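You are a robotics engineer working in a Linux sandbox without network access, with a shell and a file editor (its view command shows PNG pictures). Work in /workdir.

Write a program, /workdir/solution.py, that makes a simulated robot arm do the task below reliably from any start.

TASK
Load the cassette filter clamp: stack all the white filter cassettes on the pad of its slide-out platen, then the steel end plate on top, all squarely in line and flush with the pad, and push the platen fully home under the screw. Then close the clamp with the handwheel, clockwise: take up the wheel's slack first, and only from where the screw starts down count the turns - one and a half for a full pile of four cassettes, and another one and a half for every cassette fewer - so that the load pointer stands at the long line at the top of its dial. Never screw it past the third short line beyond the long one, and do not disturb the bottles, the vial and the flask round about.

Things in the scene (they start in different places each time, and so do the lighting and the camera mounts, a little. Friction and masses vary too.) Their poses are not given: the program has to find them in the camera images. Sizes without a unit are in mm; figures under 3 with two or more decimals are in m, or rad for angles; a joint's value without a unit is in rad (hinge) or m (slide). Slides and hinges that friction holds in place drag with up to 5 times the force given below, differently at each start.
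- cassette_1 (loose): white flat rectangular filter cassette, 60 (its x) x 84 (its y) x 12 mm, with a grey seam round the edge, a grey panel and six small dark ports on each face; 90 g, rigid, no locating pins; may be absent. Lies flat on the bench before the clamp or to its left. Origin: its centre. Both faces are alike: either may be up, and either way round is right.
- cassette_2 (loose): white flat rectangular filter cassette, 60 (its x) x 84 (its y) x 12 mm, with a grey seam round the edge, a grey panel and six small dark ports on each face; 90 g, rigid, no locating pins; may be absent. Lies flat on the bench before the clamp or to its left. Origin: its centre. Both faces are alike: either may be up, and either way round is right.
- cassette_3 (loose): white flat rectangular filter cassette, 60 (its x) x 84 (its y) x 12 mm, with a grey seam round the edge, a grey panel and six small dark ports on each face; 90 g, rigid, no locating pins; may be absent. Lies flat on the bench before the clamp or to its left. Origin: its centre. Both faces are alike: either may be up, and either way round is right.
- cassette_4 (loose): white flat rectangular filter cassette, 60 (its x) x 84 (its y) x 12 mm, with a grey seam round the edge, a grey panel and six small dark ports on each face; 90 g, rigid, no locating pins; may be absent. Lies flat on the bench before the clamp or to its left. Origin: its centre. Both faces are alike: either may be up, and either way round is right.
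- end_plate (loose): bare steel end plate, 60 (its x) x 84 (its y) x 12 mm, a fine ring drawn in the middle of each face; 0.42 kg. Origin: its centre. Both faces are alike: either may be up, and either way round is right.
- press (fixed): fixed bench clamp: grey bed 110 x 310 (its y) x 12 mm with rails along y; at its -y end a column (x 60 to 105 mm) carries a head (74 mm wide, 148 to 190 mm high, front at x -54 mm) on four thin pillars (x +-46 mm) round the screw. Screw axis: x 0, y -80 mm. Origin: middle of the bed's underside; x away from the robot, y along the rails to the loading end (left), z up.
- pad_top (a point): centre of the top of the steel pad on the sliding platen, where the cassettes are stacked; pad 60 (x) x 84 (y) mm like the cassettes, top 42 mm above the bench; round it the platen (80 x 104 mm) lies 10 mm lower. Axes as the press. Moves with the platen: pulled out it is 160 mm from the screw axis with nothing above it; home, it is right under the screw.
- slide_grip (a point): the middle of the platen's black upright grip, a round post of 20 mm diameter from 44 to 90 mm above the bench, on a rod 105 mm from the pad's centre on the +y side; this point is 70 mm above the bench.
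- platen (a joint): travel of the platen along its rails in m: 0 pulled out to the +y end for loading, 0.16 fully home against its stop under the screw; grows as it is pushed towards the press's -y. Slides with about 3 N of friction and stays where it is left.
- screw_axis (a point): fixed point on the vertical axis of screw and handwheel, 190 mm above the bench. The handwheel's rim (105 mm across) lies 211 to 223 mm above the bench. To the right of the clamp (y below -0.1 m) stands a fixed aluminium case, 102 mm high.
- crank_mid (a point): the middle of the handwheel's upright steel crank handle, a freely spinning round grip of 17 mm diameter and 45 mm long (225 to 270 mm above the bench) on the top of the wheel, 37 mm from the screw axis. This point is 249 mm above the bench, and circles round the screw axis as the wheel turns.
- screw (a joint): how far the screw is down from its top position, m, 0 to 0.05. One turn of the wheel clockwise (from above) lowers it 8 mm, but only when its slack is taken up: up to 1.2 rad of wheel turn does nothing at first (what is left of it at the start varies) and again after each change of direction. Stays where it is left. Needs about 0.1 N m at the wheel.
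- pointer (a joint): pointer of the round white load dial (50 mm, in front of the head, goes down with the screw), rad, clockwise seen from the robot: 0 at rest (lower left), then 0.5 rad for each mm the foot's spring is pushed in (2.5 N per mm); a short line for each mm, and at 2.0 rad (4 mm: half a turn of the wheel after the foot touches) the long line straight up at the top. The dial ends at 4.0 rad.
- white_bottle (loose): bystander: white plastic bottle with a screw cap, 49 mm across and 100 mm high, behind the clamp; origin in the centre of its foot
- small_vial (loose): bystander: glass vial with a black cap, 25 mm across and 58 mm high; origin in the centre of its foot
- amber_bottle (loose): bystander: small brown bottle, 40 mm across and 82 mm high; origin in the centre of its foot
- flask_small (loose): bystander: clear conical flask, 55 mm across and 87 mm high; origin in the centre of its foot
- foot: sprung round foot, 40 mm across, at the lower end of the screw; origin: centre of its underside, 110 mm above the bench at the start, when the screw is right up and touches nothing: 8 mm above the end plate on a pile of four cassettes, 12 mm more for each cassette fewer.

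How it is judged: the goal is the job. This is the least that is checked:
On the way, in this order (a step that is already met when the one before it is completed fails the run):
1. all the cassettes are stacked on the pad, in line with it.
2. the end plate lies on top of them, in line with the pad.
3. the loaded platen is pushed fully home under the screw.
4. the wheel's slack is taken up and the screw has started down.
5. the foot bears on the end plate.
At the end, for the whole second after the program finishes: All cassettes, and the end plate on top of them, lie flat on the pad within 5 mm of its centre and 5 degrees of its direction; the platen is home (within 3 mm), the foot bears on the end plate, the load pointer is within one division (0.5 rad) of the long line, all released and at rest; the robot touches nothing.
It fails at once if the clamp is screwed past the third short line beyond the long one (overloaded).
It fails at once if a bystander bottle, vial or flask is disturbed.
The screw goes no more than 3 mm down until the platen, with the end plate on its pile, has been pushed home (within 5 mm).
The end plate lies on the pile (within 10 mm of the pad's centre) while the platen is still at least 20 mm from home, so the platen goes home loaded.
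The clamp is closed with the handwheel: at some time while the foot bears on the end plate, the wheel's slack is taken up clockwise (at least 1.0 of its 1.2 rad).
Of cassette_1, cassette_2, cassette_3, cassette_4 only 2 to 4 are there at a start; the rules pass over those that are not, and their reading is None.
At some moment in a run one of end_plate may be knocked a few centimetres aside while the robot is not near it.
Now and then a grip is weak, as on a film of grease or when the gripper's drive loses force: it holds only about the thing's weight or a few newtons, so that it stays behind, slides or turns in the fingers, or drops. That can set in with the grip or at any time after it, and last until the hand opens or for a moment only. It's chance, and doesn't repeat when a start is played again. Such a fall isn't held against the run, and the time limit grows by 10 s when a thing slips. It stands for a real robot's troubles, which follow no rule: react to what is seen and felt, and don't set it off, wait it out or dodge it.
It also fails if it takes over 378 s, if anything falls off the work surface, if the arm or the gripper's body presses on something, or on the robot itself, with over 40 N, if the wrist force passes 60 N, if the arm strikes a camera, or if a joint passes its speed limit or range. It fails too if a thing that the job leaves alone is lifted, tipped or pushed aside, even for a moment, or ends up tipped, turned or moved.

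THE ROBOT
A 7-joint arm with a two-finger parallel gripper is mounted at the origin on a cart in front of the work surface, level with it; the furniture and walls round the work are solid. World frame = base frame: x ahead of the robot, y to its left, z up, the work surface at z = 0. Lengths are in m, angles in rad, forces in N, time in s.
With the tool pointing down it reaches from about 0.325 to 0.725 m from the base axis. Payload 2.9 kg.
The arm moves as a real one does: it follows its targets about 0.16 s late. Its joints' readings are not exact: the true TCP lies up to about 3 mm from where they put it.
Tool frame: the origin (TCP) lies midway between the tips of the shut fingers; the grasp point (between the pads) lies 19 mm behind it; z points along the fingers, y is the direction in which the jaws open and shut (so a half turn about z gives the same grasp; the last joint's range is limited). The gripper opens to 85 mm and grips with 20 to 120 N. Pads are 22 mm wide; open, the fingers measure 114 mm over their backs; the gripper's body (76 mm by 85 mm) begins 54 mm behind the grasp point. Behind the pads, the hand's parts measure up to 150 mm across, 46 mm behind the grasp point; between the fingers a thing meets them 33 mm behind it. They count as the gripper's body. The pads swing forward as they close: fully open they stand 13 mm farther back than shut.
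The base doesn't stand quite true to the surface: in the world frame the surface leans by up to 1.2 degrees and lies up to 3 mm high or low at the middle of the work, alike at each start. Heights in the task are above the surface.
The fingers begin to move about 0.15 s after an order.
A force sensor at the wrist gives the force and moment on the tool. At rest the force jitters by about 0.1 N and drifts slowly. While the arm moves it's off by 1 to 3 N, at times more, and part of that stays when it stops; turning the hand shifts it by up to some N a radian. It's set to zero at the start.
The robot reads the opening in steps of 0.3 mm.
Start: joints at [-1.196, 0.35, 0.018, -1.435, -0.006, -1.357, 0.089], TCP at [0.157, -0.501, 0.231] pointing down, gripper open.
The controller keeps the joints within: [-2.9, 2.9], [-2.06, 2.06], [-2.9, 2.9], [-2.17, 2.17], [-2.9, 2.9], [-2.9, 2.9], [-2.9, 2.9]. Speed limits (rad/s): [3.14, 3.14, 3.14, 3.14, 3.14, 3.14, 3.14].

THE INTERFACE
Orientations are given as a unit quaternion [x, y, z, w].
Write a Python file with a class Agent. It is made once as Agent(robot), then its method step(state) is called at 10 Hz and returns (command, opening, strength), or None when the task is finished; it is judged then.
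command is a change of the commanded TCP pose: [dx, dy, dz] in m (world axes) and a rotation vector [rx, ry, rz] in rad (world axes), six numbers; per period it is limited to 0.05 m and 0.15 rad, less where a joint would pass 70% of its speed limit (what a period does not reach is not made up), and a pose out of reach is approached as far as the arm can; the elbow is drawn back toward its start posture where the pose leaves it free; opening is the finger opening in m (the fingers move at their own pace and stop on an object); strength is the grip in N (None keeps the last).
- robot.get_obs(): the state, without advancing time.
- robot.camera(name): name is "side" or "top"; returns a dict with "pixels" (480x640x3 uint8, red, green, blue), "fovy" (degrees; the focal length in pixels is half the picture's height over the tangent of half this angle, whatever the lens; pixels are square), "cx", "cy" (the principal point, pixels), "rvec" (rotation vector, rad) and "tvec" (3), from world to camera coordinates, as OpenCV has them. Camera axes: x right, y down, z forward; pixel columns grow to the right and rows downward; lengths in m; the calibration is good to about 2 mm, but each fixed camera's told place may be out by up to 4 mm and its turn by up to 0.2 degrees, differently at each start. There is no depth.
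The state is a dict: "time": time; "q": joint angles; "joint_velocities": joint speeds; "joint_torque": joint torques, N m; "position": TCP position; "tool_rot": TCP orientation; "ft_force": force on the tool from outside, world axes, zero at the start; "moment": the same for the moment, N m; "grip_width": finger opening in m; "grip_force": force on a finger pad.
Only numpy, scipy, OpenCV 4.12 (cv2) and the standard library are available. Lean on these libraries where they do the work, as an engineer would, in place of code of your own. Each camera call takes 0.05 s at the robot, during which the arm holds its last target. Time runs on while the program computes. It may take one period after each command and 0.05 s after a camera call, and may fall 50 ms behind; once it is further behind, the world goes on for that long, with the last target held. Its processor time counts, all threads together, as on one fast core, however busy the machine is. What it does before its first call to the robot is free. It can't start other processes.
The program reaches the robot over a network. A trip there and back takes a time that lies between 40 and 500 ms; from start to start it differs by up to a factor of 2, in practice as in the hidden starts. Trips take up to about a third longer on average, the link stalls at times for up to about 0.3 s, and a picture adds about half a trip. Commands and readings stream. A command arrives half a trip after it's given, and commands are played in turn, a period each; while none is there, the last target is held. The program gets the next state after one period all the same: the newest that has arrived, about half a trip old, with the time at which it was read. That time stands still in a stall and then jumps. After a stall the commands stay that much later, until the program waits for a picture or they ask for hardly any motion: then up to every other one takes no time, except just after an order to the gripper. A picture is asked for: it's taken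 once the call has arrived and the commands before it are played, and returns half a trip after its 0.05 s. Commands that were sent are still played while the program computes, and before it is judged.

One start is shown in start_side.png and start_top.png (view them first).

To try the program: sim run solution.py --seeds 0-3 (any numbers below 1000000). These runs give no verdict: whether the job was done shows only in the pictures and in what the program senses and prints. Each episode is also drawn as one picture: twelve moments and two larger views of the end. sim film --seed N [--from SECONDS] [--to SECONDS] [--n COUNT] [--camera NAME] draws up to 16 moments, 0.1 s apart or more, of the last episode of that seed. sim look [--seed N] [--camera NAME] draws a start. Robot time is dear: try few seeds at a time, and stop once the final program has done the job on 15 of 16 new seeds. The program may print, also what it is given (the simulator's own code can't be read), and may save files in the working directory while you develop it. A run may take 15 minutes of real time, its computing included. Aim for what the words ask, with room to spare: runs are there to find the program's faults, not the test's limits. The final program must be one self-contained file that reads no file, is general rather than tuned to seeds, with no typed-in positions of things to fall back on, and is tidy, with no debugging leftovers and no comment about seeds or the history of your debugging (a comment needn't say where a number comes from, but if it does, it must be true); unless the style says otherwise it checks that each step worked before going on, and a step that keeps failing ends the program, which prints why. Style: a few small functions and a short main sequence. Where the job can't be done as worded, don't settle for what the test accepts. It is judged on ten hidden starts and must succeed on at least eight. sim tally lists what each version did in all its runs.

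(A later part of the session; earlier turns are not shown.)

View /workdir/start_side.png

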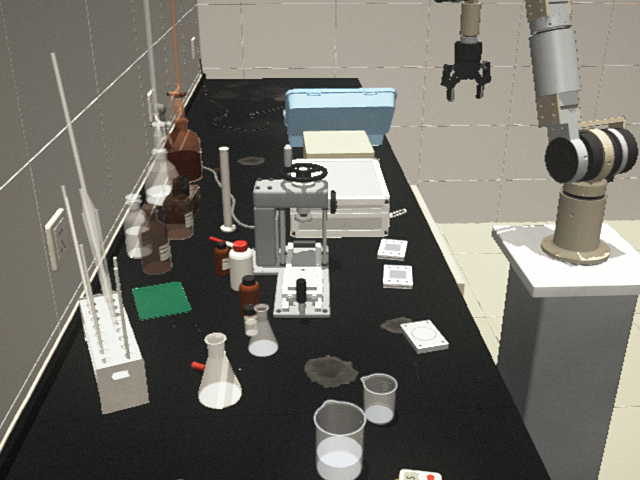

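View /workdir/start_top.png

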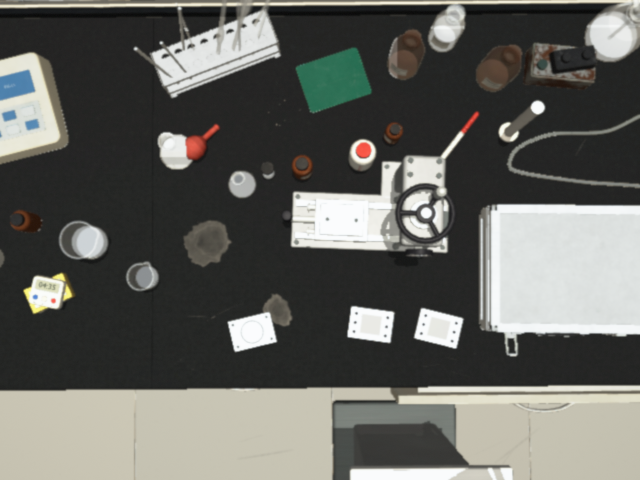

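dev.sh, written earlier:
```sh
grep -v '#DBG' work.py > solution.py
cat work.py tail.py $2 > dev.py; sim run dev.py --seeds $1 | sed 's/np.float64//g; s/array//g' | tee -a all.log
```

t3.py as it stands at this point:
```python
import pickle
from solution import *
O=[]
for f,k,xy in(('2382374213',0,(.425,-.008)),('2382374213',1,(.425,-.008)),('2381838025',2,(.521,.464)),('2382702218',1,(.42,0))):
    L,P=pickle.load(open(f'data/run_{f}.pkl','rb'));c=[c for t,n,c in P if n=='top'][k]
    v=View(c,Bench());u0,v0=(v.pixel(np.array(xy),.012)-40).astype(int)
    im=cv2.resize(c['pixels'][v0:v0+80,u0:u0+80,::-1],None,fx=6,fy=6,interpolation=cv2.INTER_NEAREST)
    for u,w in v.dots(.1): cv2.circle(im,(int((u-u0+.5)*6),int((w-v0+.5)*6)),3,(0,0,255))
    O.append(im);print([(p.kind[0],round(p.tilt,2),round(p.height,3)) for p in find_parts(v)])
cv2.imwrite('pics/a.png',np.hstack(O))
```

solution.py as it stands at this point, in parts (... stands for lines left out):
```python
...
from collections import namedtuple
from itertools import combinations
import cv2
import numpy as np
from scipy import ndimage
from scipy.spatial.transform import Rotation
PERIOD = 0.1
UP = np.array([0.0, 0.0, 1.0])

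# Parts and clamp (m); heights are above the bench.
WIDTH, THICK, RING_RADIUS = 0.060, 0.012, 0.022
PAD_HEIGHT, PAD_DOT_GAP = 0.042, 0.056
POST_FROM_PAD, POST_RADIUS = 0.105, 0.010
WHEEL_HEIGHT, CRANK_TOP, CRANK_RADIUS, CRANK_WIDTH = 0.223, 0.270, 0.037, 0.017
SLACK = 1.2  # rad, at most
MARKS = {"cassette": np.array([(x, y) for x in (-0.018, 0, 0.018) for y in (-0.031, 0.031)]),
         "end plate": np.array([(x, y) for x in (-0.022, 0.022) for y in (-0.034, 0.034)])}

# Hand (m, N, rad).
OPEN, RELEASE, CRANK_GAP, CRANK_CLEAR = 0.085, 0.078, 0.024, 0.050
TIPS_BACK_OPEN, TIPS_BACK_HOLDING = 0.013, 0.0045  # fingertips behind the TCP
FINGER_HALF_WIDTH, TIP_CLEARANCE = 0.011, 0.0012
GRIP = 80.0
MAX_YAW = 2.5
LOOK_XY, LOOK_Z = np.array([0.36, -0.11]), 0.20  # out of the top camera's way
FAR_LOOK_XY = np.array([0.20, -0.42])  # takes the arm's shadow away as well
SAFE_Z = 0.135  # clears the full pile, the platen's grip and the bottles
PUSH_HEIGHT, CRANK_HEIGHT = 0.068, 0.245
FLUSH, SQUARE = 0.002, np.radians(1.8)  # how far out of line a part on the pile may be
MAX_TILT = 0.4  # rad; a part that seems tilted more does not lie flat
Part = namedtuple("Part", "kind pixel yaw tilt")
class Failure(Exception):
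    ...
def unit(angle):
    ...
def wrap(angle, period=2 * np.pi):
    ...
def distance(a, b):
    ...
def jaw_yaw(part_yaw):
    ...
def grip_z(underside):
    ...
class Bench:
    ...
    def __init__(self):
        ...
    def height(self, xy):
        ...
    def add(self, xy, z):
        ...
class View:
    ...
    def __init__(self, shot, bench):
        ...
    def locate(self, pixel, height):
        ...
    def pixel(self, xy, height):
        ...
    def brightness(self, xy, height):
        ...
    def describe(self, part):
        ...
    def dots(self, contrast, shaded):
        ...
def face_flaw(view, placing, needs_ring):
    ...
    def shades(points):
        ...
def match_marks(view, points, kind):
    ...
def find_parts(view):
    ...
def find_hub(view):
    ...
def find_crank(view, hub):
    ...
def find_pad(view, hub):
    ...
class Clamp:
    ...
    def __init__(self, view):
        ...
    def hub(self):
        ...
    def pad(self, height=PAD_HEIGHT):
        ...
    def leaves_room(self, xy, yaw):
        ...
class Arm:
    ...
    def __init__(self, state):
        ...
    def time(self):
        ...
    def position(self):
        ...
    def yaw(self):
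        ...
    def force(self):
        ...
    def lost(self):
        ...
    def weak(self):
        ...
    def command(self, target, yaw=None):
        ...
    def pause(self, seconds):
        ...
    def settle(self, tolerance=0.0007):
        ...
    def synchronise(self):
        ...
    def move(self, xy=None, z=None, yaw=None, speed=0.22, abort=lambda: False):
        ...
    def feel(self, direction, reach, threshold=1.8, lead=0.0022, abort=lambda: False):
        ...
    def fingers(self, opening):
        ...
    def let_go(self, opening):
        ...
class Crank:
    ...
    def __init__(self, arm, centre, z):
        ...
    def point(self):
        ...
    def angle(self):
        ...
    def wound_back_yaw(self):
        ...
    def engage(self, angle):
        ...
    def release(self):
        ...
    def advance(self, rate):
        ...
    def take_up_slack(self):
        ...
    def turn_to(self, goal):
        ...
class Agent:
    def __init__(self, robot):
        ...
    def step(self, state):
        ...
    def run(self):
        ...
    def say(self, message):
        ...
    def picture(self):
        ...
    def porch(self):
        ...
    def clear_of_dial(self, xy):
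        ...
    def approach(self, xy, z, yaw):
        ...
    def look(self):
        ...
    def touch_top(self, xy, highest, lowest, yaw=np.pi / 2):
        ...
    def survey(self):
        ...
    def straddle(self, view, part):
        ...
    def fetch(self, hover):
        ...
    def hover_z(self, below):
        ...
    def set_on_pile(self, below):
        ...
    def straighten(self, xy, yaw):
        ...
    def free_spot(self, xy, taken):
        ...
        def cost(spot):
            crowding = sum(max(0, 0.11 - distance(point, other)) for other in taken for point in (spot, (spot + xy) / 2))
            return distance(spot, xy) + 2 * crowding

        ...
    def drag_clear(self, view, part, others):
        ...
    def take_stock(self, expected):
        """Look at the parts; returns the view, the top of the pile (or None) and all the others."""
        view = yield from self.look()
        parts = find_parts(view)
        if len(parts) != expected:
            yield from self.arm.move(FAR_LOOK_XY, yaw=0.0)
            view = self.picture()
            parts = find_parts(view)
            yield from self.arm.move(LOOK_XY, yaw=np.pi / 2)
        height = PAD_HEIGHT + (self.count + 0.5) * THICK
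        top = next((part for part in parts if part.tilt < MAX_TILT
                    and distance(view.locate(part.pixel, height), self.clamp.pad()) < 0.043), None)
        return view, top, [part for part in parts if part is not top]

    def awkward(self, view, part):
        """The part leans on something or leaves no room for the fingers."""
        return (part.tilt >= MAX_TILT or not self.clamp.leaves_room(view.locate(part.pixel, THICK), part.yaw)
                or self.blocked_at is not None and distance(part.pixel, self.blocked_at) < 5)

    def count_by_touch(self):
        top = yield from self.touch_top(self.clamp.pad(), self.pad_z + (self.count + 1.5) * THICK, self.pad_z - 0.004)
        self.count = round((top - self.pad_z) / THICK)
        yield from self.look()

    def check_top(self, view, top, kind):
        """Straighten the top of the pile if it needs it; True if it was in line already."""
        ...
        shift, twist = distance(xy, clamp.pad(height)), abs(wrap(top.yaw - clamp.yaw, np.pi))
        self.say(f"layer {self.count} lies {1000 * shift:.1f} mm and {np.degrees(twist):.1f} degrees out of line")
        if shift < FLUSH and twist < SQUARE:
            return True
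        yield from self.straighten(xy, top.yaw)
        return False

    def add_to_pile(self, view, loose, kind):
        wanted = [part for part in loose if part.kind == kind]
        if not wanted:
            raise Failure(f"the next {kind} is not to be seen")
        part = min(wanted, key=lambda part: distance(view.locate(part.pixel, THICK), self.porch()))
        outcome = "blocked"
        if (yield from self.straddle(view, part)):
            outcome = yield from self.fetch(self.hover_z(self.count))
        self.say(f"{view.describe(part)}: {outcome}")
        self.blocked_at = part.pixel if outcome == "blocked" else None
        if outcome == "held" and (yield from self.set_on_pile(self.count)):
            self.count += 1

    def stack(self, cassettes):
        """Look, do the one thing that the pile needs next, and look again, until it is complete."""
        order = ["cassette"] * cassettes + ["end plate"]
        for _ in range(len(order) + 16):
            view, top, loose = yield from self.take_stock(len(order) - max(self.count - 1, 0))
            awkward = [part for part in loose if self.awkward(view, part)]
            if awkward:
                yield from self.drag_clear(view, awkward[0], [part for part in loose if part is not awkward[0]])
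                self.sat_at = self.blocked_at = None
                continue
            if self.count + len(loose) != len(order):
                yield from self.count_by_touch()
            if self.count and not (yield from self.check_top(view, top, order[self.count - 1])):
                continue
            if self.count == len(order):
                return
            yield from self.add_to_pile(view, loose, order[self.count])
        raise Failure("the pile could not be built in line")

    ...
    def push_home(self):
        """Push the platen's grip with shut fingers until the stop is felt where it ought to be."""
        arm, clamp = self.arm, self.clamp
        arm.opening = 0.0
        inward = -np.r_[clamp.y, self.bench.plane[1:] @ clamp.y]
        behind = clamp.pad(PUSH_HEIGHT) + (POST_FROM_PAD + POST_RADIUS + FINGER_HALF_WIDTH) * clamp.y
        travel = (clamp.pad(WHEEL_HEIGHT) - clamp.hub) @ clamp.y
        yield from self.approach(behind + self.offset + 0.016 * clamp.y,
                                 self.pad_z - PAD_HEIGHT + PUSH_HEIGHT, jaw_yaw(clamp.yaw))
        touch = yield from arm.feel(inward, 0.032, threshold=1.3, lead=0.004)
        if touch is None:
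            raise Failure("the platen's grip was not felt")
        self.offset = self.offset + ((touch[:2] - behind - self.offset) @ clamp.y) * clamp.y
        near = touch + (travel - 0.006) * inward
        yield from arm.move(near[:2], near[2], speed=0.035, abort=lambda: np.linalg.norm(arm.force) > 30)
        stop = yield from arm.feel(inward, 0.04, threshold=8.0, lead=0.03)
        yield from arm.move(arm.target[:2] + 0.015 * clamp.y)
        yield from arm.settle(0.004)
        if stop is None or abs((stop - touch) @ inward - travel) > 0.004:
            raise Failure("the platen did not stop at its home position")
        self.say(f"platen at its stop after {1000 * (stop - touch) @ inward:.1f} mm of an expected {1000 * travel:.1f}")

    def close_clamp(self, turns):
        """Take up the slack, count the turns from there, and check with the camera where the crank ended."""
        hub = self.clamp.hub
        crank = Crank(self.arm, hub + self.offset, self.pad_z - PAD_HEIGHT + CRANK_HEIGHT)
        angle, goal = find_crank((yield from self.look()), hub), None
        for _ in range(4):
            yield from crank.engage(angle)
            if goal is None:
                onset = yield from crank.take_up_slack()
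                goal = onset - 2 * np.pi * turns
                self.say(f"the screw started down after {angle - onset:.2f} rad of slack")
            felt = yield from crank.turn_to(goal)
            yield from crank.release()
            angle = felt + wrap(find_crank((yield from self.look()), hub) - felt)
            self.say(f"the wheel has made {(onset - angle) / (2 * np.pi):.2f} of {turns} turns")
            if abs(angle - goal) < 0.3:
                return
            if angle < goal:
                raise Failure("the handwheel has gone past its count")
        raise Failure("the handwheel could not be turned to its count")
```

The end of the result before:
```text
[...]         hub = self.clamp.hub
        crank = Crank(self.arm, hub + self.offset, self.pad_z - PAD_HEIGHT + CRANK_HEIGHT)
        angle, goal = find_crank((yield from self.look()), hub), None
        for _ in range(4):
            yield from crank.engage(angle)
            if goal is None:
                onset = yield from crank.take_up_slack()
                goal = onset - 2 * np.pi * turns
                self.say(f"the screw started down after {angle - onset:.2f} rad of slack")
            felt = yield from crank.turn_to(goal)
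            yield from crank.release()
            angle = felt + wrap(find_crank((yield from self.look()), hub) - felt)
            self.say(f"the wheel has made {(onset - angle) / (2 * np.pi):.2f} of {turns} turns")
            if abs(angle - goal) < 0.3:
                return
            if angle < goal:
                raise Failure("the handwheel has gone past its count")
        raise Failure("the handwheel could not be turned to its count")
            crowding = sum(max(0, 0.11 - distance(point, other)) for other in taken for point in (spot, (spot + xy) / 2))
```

```bash
cd /workdir; python3 - <<'E'
s=open('solution.py').read()
def rep(a,b):
    global s
    assert s.count(a)==1,a
    s=s.replace(a,b)
a=s.index("        self.offset = self.offset + ((touch[:2]");b=s.index("    def close_clamp")
s=s[:a]+'''        near = touch + (travel - 0.006) * inward
        yield from arm.move(near[:2], near[2], speed=0.035, abort=lambda: np.linalg.norm(arm.force) > 30)
        for firmness in (8.0, 16.0):
            stop = yield from arm.feel(inward, 0.04, threshold=firmness, lead=0.03)
            pushed = 0.0 if stop is None else (stop - touch) @ inward
            if pushed > travel - 0.003:
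                break
        yield from arm.move(arm.target[:2] + 0.015 * clamp.y)
        yield from arm.settle(0.004)
        if pushed <= travel - 0.003:
            raise Failure("the platen's stop was not felt at the home position")
        self.say(f"platen at its stop after {1000 * pushed:.1f} mm of an expected {1000 * travel:.1f}")
        # Where the stop was felt shows the offset along the rails.
        self.offset = self.offset + ((stop[:2] - behind - self.offset) @ clamp.y + travel) * clamp.y

'''+s[b:]
rep('''            crowding = sum(max(0, 0.11 - distance(point, other)) for other in taken for point in (spot, (spot + xy) / 2))
''','''            way = (spot, (spot + xy) / 2)
            crowding = sum(max(0, 0.11 - distance(point, other)) for other in taken for point in way)
''')
rep('''    def count_by_touch(self):
''','''    def count_by_touch(self, most):
        """Count the pile by its height, when the picture and the tally disagree."""
''')
rep('''        yield from self.look()

    def check_top''','''        if self.count > most:
            raise Failure("the pile is higher than all its parts together")
        yield from self.look()

    def check_top''')
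rep("self.count_by_touch()","self.count_by_touch(len(order))")
rep('''    def add_to_pile(self, view, loose, kind):
''','''    def add_to_pile(self, view, loose, kind):
        """Bring the nearest loose part of this kind to the pile."""
''')
rep("WHEEL_HEIGHT, CRANK_TOP, CRANK_RADIUS, CRANK_WIDTH = 0.223, 0.270, 0.037, 0.017\n","WHEEL_HEIGHT, CRANK_TOP, CRANK_RADIUS, CRANK_WIDTH = 0.223, 0.270, 0.037, 0.017\n")
rep('''MARKS = {''','''# The dark dots on each kind of part, in its own frame.
MARKS = {''')
open('solution.py','w').write(s)
E
sim run solution.py --seeds 200-207 | tee final1.log | grep -v 'held$'
```

```text
seed 200: ran (215.57 s, 0.08 s of it while the program computed)
  peaks (forces smoothed over 0.04 s; joint_speed as a share of its limit): {'wrist_N': 22.87, 'joint_speed': 0.51}
  printed:
      0.0 s  found cassette at (0.41, 0.24), cassette at (0.42, 0.10), cassette at (0.52, 0.44), cassette at (0.41, 0.34), end plate at (0.43, -0.01)
     40.1 s  layer 1 lies 2.3 mm and 0.3 degrees out of line
     57.1 s  layer 1 lies 0.3 mm and 0.0 degrees out of line
     78.2 s  layer 2 lies 0.3 mm and 0.1 degrees out of line
     99.9 s  layer 3 lies 0.3 mm and 0.3 degrees out of line
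    124.2 s  layer 4 lies 0.5 mm and 0.2 degrees out of line
    145.0 s  layer 5 lies 0.6 mm and 0.7 degrees out of line
    163.9 s  platen at its stop after 157.7 mm of an expected 157.9
    183.7 s  the screw started down after 0.32 rad of slack
    213.7 s  the wheel has made 1.52 of 1.5 turns
    213.7 s  done: 4 cassettes and the end plate are clamped
seed 201: ran (226.62 s, 0.05 s of it while the program computed)
  peaks (forces smoothed over 0.04 s; joint_speed as a share of its limit): {'wrist_N': 23.07, 'joint_speed': 0.51}
  printed:
      0.0 s  found cassette at (0.43, -0.01), cassette at (0.41, 0.34), cassette at (0.54, 0.44), end plate at (0.44, 0.12)
     38.8 s  layer 1 lies 1.0 mm and 0.2 degrees out of line
     59.3 s  layer 2 lies 0.3 mm and 0.2 degrees out of line
     72.0 s  the grip went weak
     74.0 s  cassette at (0.54, 0.44): slipped
     77.3 s  layer 2 lies 0.3 mm and 0.2 degrees out of line
     99.0 s  layer 3 lies 0.3 mm and 0.1 degrees out of line
    119.7 s  layer 4 lies 0.5 mm and 0.0 degrees out of line
    139.5 s  platen at its stop after 146.4 mm of an expected 146.8
    158.6 s  the screw started down after 1.17 rad of slack
    224.8 s  the wheel has made 3.02 of 3.0 turns
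    224.8 s  done: 3 cassettes and the end plate are clamped
seed 202: ran (234.82 s, 0.11 s of it while the program computed)
  peaks (forces smoothed over 0.04 s; joint_speed as a share of its limit): {'wrist_N': 22.56, 'joint_speed': 0.5}
  printed:
      0.0 s  found cassette at (0.53, 0.45), cassette at (0.43, -0.01), cassette at (0.42, 0.12), end plate at (0.42, 0.22)
     28.0 s  the grip went weak
     44.3 s  layer 1 lies 2.6 mm and 1.1 degrees out of line
     59.8 s  layer 1 lies 0.5 mm and 0.2 degrees out of line
     69.3 s  the grip went weak
     85.1 s  layer 2 lies 0.6 mm and 0.8 degrees out of line
    108.1 s  layer 3 lies 0.7 mm and 0.2 degrees out of line
    127.7 s  layer 4 lies 0.1 mm and 0.0 degrees out of line
    146.7 s  platen at its stop after 159.2 mm of an expected 160.3
    165.9 s  the screw started down after 1.12 rad of slack
    233.0 s  the wheel has made 3.03 of 3.0 turns
    233.0 s  done: 3 cassettes and the end plate are clamped
seed 203: ran (205.98 s, 0.16 s of it while the program computed)
  peaks (forces smoothed over 0.04 s; joint_speed as a share of its limit): {'wrist_N': 19.08, 'joint_speed': 0.48}
  printed:
      0.0 s  found cassette at (0.43, 0.12), cassette at (0.42, 0.34), cassette at (0.42, 0.00), end plate at (0.54, 0.44)
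     38.8 s  layer 1 lies 1.3 mm and 0.8 degrees out of line
     60.2 s  layer 2 lies 0.3 mm and 0.2 degrees out of line
     81.1 s  layer 3 lies 0.4 mm and 0.5 degrees out of line
    105.2 s  layer 4 lies 0.6 mm and 0.4 degrees out of line
    124.7 s  platen at its stop after 132.4 mm of an expected 133.2
    143.7 s  the screw started down after 0.54 rad of slack
    204.2 s  the wheel has made 3.02 of 3.0 turns
    204.2 s  done: 3 cassettes and the end plate are clamped
seed 204: ran (229.32 s, 0.06 s of it while the program computed)
  peaks (forces smoothed over 0.04 s; joint_speed as a share of its limit): {'wrist_N': 22.93, 'joint_speed': 0.5}
  printed:
      0.0 s  found cassette at (0.44, 0.11), cassette at (0.54, 0.44), end plate at (0.42, -0.02)
     39.1 s  layer 1 lies 3.9 mm and 0.6 degrees out of line
     54.8 s  layer 1 lies 0.3 mm and 0.2 degrees out of line
     77.1 s  layer 2 lies 0.3 mm and 0.5 degrees out of line
     97.9 s  layer 3 lies 0.9 mm and 0.4 degrees out of line
    116.6 s  platen at its stop after 131.9 mm of an expected 132.0
    136.3 s  the screw started down after 0.57 rad of slack
    227.4 s  the wheel has made 4.51 of 4.5 turns
    227.4 s  done: 2 cassettes and the end plate are clamped
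seed 205: ran (207.67 s)
  peaks (forces smoothed over 0.04 s; joint_speed as a share of its limit): {'wrist_N': 23.42, 'joint_speed': 0.49}
  printed:
      0.0 s  found cassette at (0.52, 0.44), cassette at (0.42, 0.24), end plate at (0.42, 0.12), cassette at (0.42, -0.02)
     38.3 s  layer 1 lies 0.8 mm and 0.2 degrees out of line
     58.4 s  layer 2 lies 0.3 mm and 0.4 degrees out of line
     81.3 s  layer 3 lies 0.6 mm and 0.3 degrees out of line
    100.7 s  layer 4 lies 0.2 mm and 0.1 degrees out of line
    120.4 s  platen at its stop after 159.8 mm of an expected 160.0
    140.2 s  the screw started down after 0.66 rad of slack
    205.9 s  the wheel has made 3.03 of 3.0 turns
    205.9 s  done: 3 cassettes and the end plate are clamped
seed 206: ran (221.47 s, 0.05 s of it while the program computed)
  peaks (forces smoothed over 0.04 s; joint_speed as a share of its limit): {'wrist_N': 20.7, 'joint_speed': 0.48}
  printed:
      0.0 s  found cassette at (0.42, 0.22), cassette at (0.42, 0.35), cassette at (0.43, -0.02), end plate at (0.53, 0.44)
     38.2 s  layer 1 lies 1.6 mm and 0.5 degrees out of line
     48.4 s  the grip went weak
     50.4 s  cassette at (0.43, -0.02): slipped
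     52.6 s  layer 1 lies 1.5 mm and 0.5 degrees out of line
     73.7 s  layer 2 lies 0.9 mm and 0.6 degrees out of line
     95.5 s  layer 3 lies 0.7 mm and 0.2 degrees out of line
    120.2 s  layer 4 lies 0.5 mm and 0.0 degrees out of line
    138.8 s  platen at its stop after 144.8 mm of an expected 145.0
    158.3 s  the screw started down after 0.56 rad of slack
    219.6 s  the wheel has made 3.03 of 3.0 turns
    219.6 s  done: 3 cassettes and the end plate are clamped
seed 207: ran (233.56 s, 0.2 s of it while the program computed)
  peaks (forces smoothed over 0.04 s; joint_speed as a share of its limit): {'wrist_N': 22.17, 'joint_speed': 0.5}
  printed:
      0.0 s  found cassette at (0.42, 0.23), end plate at (0.43, 0.12), cassette at (0.43, -0.01)
     37.8 s  layer 1 lies 2.9 mm and 0.7 degrees out of line
     58.6 s  layer 1 lies 0.7 mm and 0.7 degrees out of line
     68.4 s  the grip went weak
     84.5 s  layer 2 lies 0.3 mm and 0.8 degrees out of line
    103.9 s  layer 3 lies 0.6 mm and 0.1 degrees out of line
    121.6 s  platen at its stop after 131.5 mm of an expected 132.2
    141.3 s  the screw started down after 0.54 rad of slack
    231.7 s  the wheel has made 4.52 of 4.5 turns
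    231.7 s  done: 2 cassettes and the end plate are clamped
seed 200 drawn, picture: /workdir/pics/film_46_200.png
seed 201 drawn, picture: /workdir/pics/film_46_201.png
seed 202 drawn, picture: /workdir/pics/film_46_202.png
seed 203 drawn, picture: /workdir/pics/film_46_203.png
seed 204 drawn, picture: /workdir/pics/film_46_204.png
seed 205 drawn, picture: /workdir/pics/film_46_205.png
seed 206 drawn, picture: /workdir/pics/film_46_206.png
seed 207 drawn, picture: /workdir/pics/film_46_207.png
8 run
```

```bash
cd /workdir; sim run solution.py --seeds 208-215 | tee final2.log | grep -v 'held$' | grep -v drawn; cat final1.log final2.log | grep -E '^seed.*ran|found|end plate at.*: ' | sed -E 's/.*found.*(end plate at \([^)]*\)).*/  start \1/' | cut -c1-70 | paste -s | sed 's/seed/\nseed/g'
python3 - <<'E'
import cv2,glob,numpy as np
F=[sorted(glob.glob(f'pics/film_*_{s}.png'))[-1] for s in range(200,216)]
T=[cv2.resize(cv2.imread(f)[810:990,810:970],None,fx=2.4,fy=2.4,interpolation=cv2.INTER_CUBIC) for f in F]
cv2.imwrite('pics/a.png',np.vstack([np.hstack(T[i:i+4]) for i in range(0,16,4)]))
E
sim tally | tail -8
```

View /workdir/pics/a.png

```text
seed 208: ran (191.3 s, 0.1 s of it while the program computed)
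  peaks (forces smoothed over 0.04 s; joint_speed as a share of its limit): {'wrist_N': 16.8, 'joint_speed': 0.51}
  printed:
      0.0 s  found cassette at (0.41, 0.22), cassette at (0.42, 0.10), cassette at (0.52, 0.46), cassette at (0.42, 0.34), end plate at (0.44, -0.00)
     37.6 s  layer 1 lies 0.6 mm and 0.2 degrees out of line
     58.3 s  layer 2 lies 0.7 mm and 0.2 degrees out of line
     79.2 s  layer 3 lies 0.3 mm and 0.1 degrees out of line
    102.0 s  layer 4 lies 0.2 mm and 0.1 degrees out of line
    122.4 s  layer 5 lies 1.2 mm and 0.0 degrees out of line
    141.0 s  platen at its stop after 156.0 mm of an expected 156.1
    159.9 s  the screw started down after 0.38 rad of slack
    189.5 s  the wheel has made 1.51 of 1.5 turns
    189.5 s  done: 4 cassettes and the end plate are clamped
seed 209: ran (229.91 s, 0.23 s of it while the program computed)
  peaks (forces smoothed over 0.04 s; joint_speed as a share of its limit): {'wrist_N': 25.88, 'joint_speed': 0.42}
  printed:
      0.0 s  found cassette at (0.52, 0.44), cassette at (0.42, -0.01), cassette at (0.42, 0.10), end plate at (0.42, 0.34)
     39.9 s  layer 1 lies 3.7 mm and 0.6 degrees out of line
     56.8 s  layer 1 lies 0.1 mm and 0.0 degrees out of line
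     78.3 s  layer 2 lies 1.0 mm and 0.2 degrees out of line
    102.4 s  layer 3 lies 0.3 mm and 0.1 degrees out of line
    124.9 s  layer 4 lies 0.3 mm and 0.2 degrees out of line
    143.3 s  platen at its stop after 134.3 mm of an expected 134.3
    163.1 s  the screw started down after 0.62 rad of slack
    228.0 s  the wheel has made 3.02 of 3.0 turns
    228.0 s  done: 3 cassettes and the end plate are clamped
seed 210: ran (199.89 s, 0.1 s of it while the program computed)
  peaks (forces smoothed over 0.04 s; joint_speed as a share of its limit): {'wrist_N': 20.22, 'joint_speed': 0.51}
  printed:
      0.0 s  found cassette at (0.43, 0.11), cassette at (0.42, 0.34), cassette at (0.54, 0.44), end plate at (0.42, 0.23), cassette at (0.42, -0.02)
     38.4 s  layer 1 lies 1.6 mm and 0.1 degrees out of line
     59.1 s  layer 2 lies 0.2 mm and 0.2 degrees out of line
     78.7 s  layer 3 lies 0.4 mm and 0.5 degrees out of line
    101.4 s  layer 4 lies 0.3 mm and 1.2 degrees out of line
    122.8 s  layer 5 lies 0.1 mm and 0.5 degrees out of line
    141.1 s  platen at its stop after 157.9 mm of an expected 157.4
    162.0 s  the screw started down after 0.98 rad of slack
    198.1 s  the wheel has made 1.51 of 1.5 turns
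    198.1 s  done: 4 cassettes and the end plate are clamped
seed 211: ran (209.58 s, 0.12 s of it while the program computed)
  peaks (forces smoothed over 0.04 s; joint_speed as a share of its limit): {'wrist_N': 21.88, 'joint_speed': 0.5}
  printed:
      0.0 s  found cassette at (0.42, 0.36), cassette at (0.42, 0.11), cassette at (0.42, 0.00), cassette at (0.42, 0.23), end plate at (0.52, 0.44)
     27.6 s  the grip went weak
     35.7 s  the grip went weak
     39.4 s  the grip went weak
     53.1 s  layer 1 lies 1.3 mm and 0.6 degrees out of line
     72.1 s  layer 2 lies 0.1 mm and 0.2 degrees out of line
     92.2 s  layer 3 lies 1.1 mm and 0.0 degrees out of line
    112.1 s  layer 4 lies 0.4 mm and 0.1 degrees out of line
    134.9 s  layer 5 lies 0.3 mm and 0.4 degrees out of line
    153.3 s  platen at its stop after 134.2 mm of an expected 134.4
    172.6 s  the screw started down after 0.82 rad of slack
    207.8 s  the wheel has made 1.51 of 1.5 turns
    207.8 s  done: 4 cassettes and the end plate are clamped
seed 212: ran (193.13 s, 0.17 s of it while the program computed)
  peaks (forces smoothed over 0.04 s; joint_speed as a share of its limit): {'wrist_N': 14.53, 'joint_speed': 0.5}
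  printed:
      0.0 s  found cassette at (0.42, 0.12), cassette at (0.42, 0.23), cassette at (0.42, 0.36), cassette at (0.42, -0.02), end plate at (0.53, 0.44)
     37.1 s  layer 1 lies 1.6 mm and 0.4 degrees out of line
     56.4 s  layer 2 lies 0.4 mm and 0.0 degrees out of line
     76.0 s  layer 3 lies 1.4 mm and 0.3 degrees out of line
     97.0 s  layer 4 lies 0.4 mm and 0.1 degrees out of line
    120.3 s  layer 5 lies 0.6 mm and 0.1 degrees out of line
    136.3 s  platen at its stop after 150.9 mm of an expected 151.5
    155.6 s  the screw started down after 0.71 rad of slack
    191.3 s  the wheel has made 1.51 of 1.5 turns
    191.3 s  done: 4 cassettes and the end plate are clamped
seed 213: ran (218.86 s, 0.12 s of it while the program computed)
  peaks (forces smoothed over 0.04 s; joint_speed as a share of its limit): {'wrist_N': 17.16, 'joint_speed': 0.51}
  printed:
      0.0 s  found cassette at (0.42, -0.00), cassette at (0.41, 0.35), end plate at (0.53, 0.46)
     37.7 s  layer 1 lies 1.1 mm and 0.7 degrees out of line
     59.0 s  layer 2 lies 0.1 mm and 0.4 degrees out of line
     81.4 s  layer 3 lies 0.7 mm and 0.1 degrees out of line
    100.0 s  platen at its stop after 146.8 mm of an expected 147.6
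    119.7 s  the screw started down after 1.19 rad of slack
    217.1 s  the wheel has made 4.51 of 4.5 turns
    217.1 s  done: 2 cassettes and the end plate are clamped
seed 214: ran (215.79 s, 0.07 s of it while the program computed)
  peaks (forces smoothed over 0.04 s; joint_speed as a share of its limit): {'wrist_N': 19.44, 'joint_speed': 0.51}
  printed:
      0.0 s  found cassette at (0.43, -0.00), cassette at (0.53, 0.45), end plate at (0.42, 0.23)
     37.0 s  layer 1 lies 1.9 mm and 0.3 degrees out of line
     59.8 s  layer 2 lies 0.4 mm and 0.1 degrees out of line
     79.5 s  layer 3 lies 0.5 mm and 0.1 degrees out of line
     97.6 s  platen at its stop after 143.8 mm of an expected 144.2
    117.3 s  the screw started down after 0.79 rad of slack
    213.9 s  the wheel has made 4.51 of 4.5 turns
    213.9 s  done: 2 cassettes and the end plate are clamped
seed 215: ran (221.57 s, 0.12 s of it while the program computed)
  peaks (forces smoothed over 0.04 s; joint_speed as a share of its limit): {'wrist_N': 18.45, 'joint_speed': 0.5}
  printed:
      0.0 s  found cassette at (0.43, 0.11), cassette at (0.54, 0.44), end plate at (0.43, -0.02)
     37.9 s  layer 1 lies 1.2 mm and 0.5 degrees out of line
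     61.4 s  layer 2 lies 0.3 mm and 0.2 degrees out of line
     82.8 s  layer 3 lies 0.4 mm and 0.8 degrees out of line
    102.1 s  platen at its stop after 144.7 mm of an expected 144.9
    122.3 s  the screw started down after 0.61 rad of slack
    219.7 s  the wheel has made 4.51 of 4.5 turns
    219.7 s  done: 2 cassettes and the end plate are clamped
8 run

seed 200: ran (215.57 s, 0.08 s of it while the program computed)	  start end plate at (0.43, -0.01)	    135.9 s  end plate at (0.43, -0.01): held	
seed 201: ran (226.62 s, 0.05 s of it while the program computed)	  start end plate at (0.44, 0.12)	    110.6 s  end plate at (0.50, 0.15): held	
seed 202: ran (234.82 s, 0.11 s of it while the program computed)	  start end plate at (0.42, 0.22)	    119.2 s  end plate at (0.38, 0.22): held	
seed 203: ran (205.98 s, 0.16 s of it while the program computed)	  start end plate at (0.54, 0.44)	     96.0 s  end plate at (0.57, 0.48): held	
seed 204: ran (229.32 s, 0.06 s of it while the program computed)	  start end plate at (0.42, -0.02)	     88.3 s  end plate at (0.40, 0.05): held	
seed 205: ran (207.67 s)	  start end plate at (0.42, 0.12)	     91.8 s  end plate at (0.48, 0.17): held	
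seed 206: ran (221.47 s, 0.05 s of it while the program computed)	  start end plate at (0.53, 0.44)	    110.6 s  end plate at (0.59, 0.44): held	
seed 207: ran (233.56 s, 0.2 s of it while the program computed)	  start end plate at (0.43, 0.12)	     95.0 s  end plate at (0.42, 0.06): held	
seed 208: ran (191.3 s, 0.1 s of it while the program computed)	  start end plate at (0.44, -0.00)	    113.9 s  end plate at (0.38, 0.01): held	
seed 209: ran (229.91 s, 0.23 s of it while the program computed)	  start end plate at (0.42, 0.34)	    115.4 s  end plate at (0.42, 0.34): held	
seed 210: ran (199.89 s, 0.1 s of it while the program computed)	  start end plate at (0.42, 0.23)	    113.7 s  end plate at (0.40, 0.20): held	
seed 211: ran (209.58 s, 0.12 s of it while the program computed)	  start end plate at (0.52, 0.44)	    126.6 s  end plate at (0.49, 0.46): held	
seed 212: ran (193.13 s, 0.17 s of it while the program computed)	  start end plate at (0.53, 0.44)	    111.6 s  end plate at (0.53, 0.44): held	
seed 213: ran (218.86 s, 0.12 s of it while the program computed)	  start end plate at (0.53, 0.46)	     72.5 s  end plate at (0.53, 0.46): held	
seed 214: ran (215.79 s, 0.07 s of it while the program computed)	  start end plate at (0.42, 0.23)	     71.0 s  end plate at (0.42, 0.28): held	
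seed 215: ran (221.57 s, 0.12 s of it while the program computed)	  start end plate at (0.43, -0.02)	     73.6 s  end plate at (0.48, -0.05): held
version 5, dev.py: 2 runs, on seeds 3-4; peak wrist force 50 N, highest fall 0 mm, largest shift of a thing to be left alone 0 mm
version 6, dev.py: 2 runs, on seeds 3-4; peak wrist force 8 N, highest fall 0 mm, largest shift of a thing to be left alone 0 mm
version 7, dev.py: 4 runs, on seeds 0-3; peak wrist force 32 N, highest fall 0 mm, largest shift of a thing to be left alone 0 mm
version 8, dev.py: 4 runs, on seeds 4-7; peak wrist force 61 N, highest fall 42 mm, largest shift of a thing to be left alone 0 mm
version 9, dev.py: 4 runs, on seeds 6-9; peak wrist force 26 N, highest fall 9 mm, largest shift of a thing to be left alone 0 mm
version 10, dev.py: 4 runs, on seeds 10-13; peak wrist force 32 N, highest fall 28 mm, largest shift of a thing to be left alone 0 mm
version 11, dev.py: 4 runs, on seeds 100-103; peak wrist force 22 N, highest fall 0 mm, largest shift of a thing to be left alone 0 mm
version 12, solution.py as it stands: 16 runs, on seeds 200-215; peak wrist force 26 N, highest fall 8 mm, largest shift of a thing to be left alone 0 mm
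```

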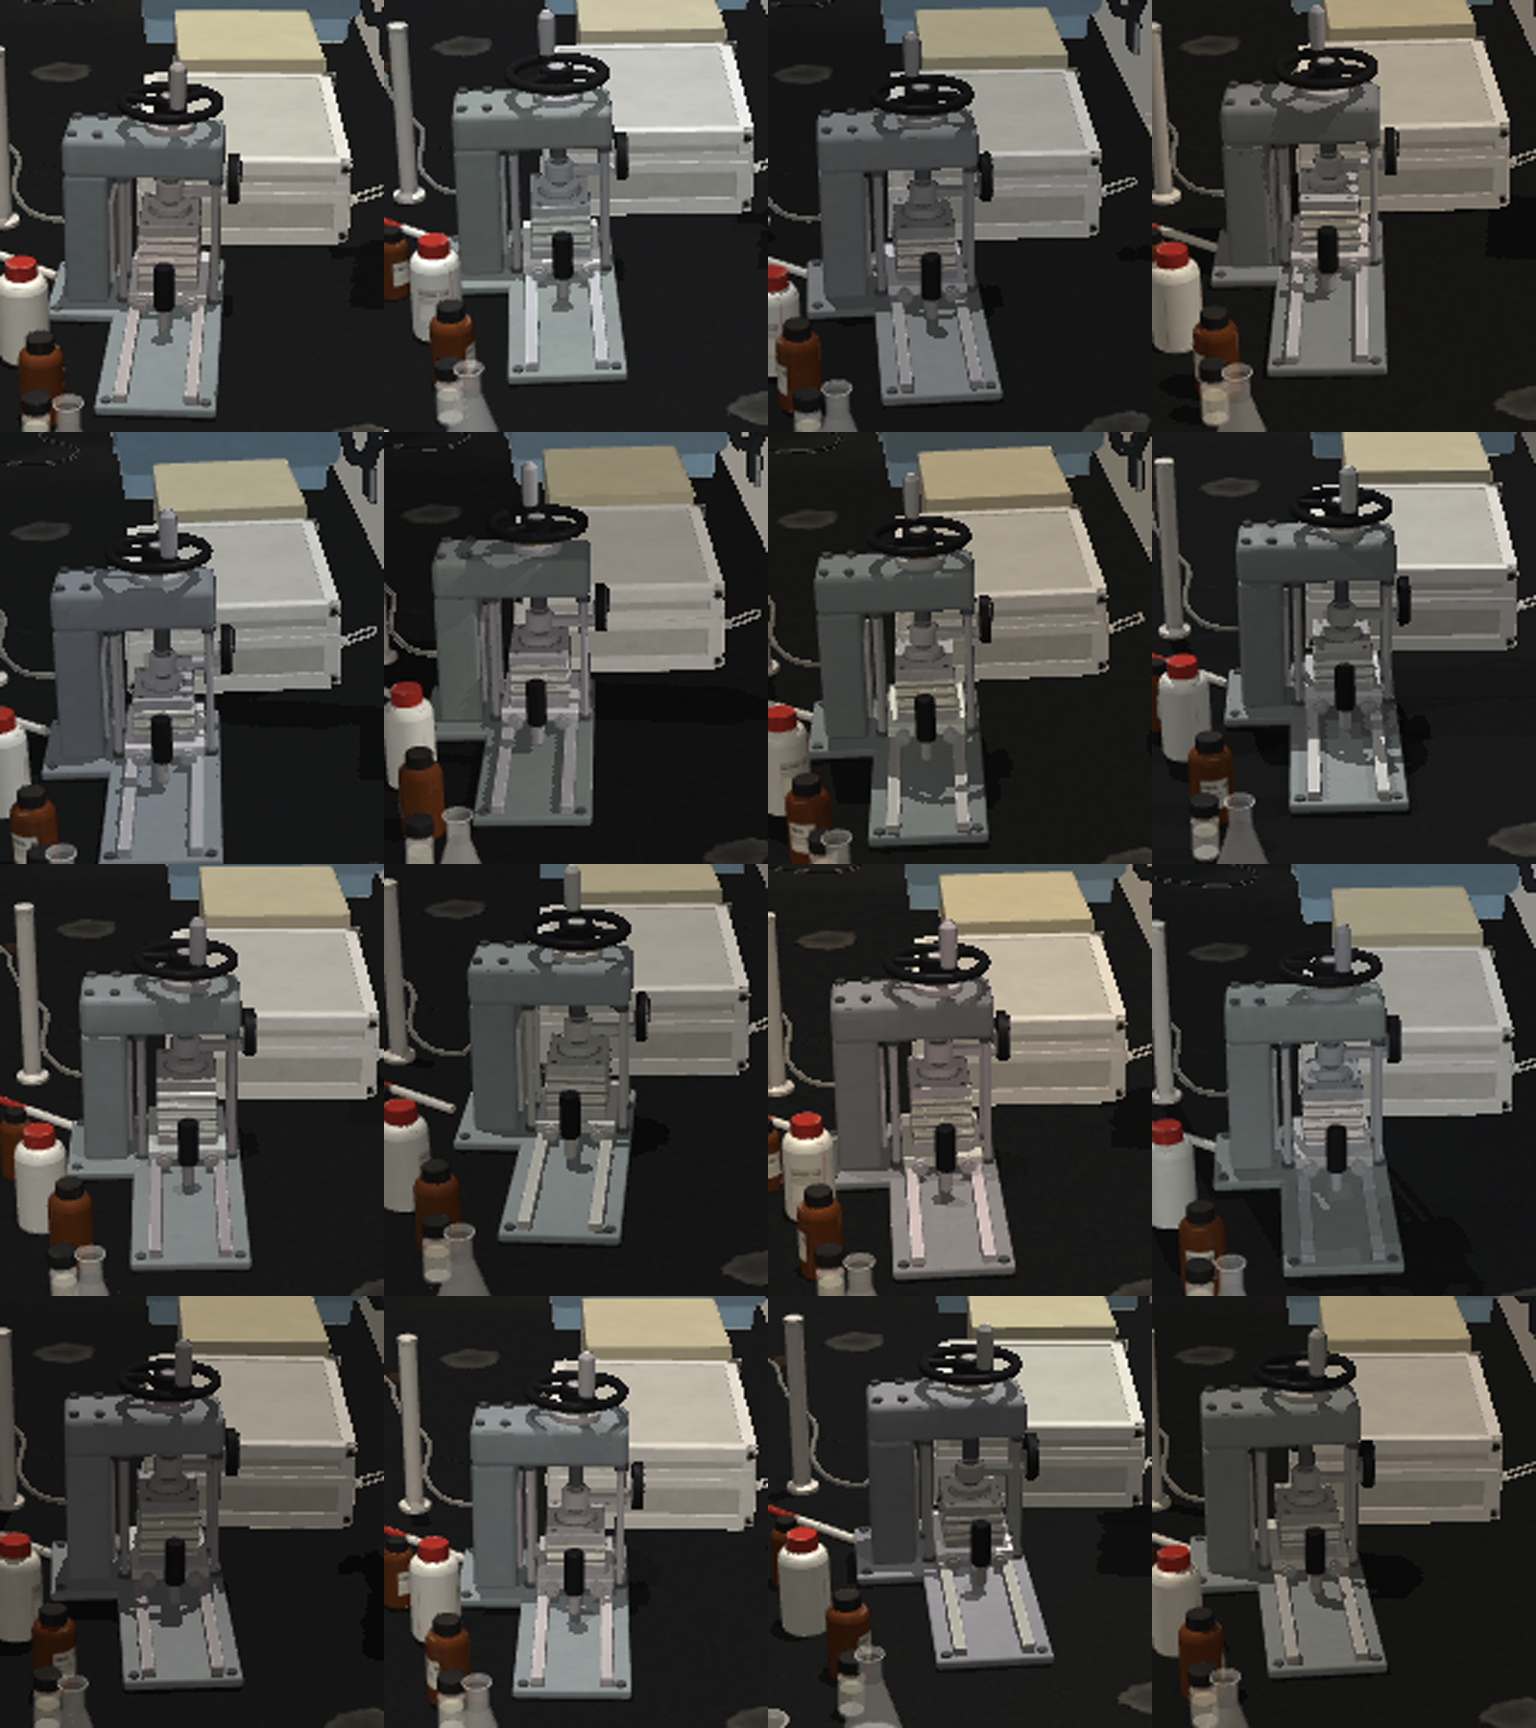

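```bash
cd /workdir; cat > t8.py <<'E'
import pickle
from solution import *
for f in ('2382165093','2382702218','2381838025'):
    L,P=pickle.load(open(f'data/run_{f}.pkl','rb'));T=[c for t,n,c in P if n=='top']
    for c in T[1:]:
        a=Agent(None);a.bench.plane=np.array([-.012,.01,.012]);a.clamp=Clamp(View(T[0],a.bench));a.say=lambda m:None
        v=View(c,a.bench);loose=[p for p in find_parts(v) if distance(v.locate(p.pixel,.06),a.clamp.pad())>.043]
        for p in loose:
            if a.awkward(v,p):
                st=dict(time=0,position=np.r_[LOOK_XY,.2],tool_rot=Rotation.from_euler('xz',[np.pi,np.pi/2]).as_quat(),ft_force=np.zeros(3),grip_width=0,grip_force=0)
                a.arm=Arm(st)
                for cmd in a.drag_clear(v,p,[q for q in loose if q is not p]):
                    pos=a.arm.target.copy();pen=max(0,.008-pos[2]);pos[2]+=pen
                    a.arm.state=st=dict(st,time=st['time']+.1,position=pos,ft_force=np.array([0,0,pen*8e3]),tool_rot=Rotation.from_euler('xz',[np.pi,a.arm.target_yaw]).as_quat())
                print(v.describe(p),'->',a.arm.target.round(3),'room',a.clamp.leaves_room(a.arm.target[:2],p.yaw),round(st['time'],1),'s')
E
python3 t8.py; grep -nE 'DBG|pickle|open\(|seed' solution.py; mkdir -p dev; mv e1.py probe.py v.py u.py t?.py tv.py x?.py tail.py dev.py work.py dev.sh lg.py gr.py pl.py *.log dev/; ls
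```

```text
cassette at (0.57, 0.16) -> [0.499 0.202 0.006] room True 15.2 s
cassette at (0.53, 0.16) -> [0.484 0.173 0.006] room True 10.6 s
end plate at (0.54, 0.18) -> [0.491 0.195 0.006] room True 10.9 s
cassette at (0.56, 0.19) -> [0.493 0.201 0.006] room True 13.8 s
cassette at (0.52, 0.18) -> [0.478 0.201 0.006] room True 10.8 s
cassette at (0.54, 0.18) -> [0.492 0.201 0.006] room True 11.7 s
end plate at (0.54, 0.17) -> [0.493 0.189 0.006] room True 11.5 s
cassette at (0.53, 0.17) -> [0.465 0.181 0.006] room True 13.0 s
end plate at (0.50, 0.18) -> [0.457 0.195 0.006] room True 10.8 s
data
dev
pics
solution.py
start_side.png
start_top.png
mv: cannot stat 'tv.py': No such file or directory
```

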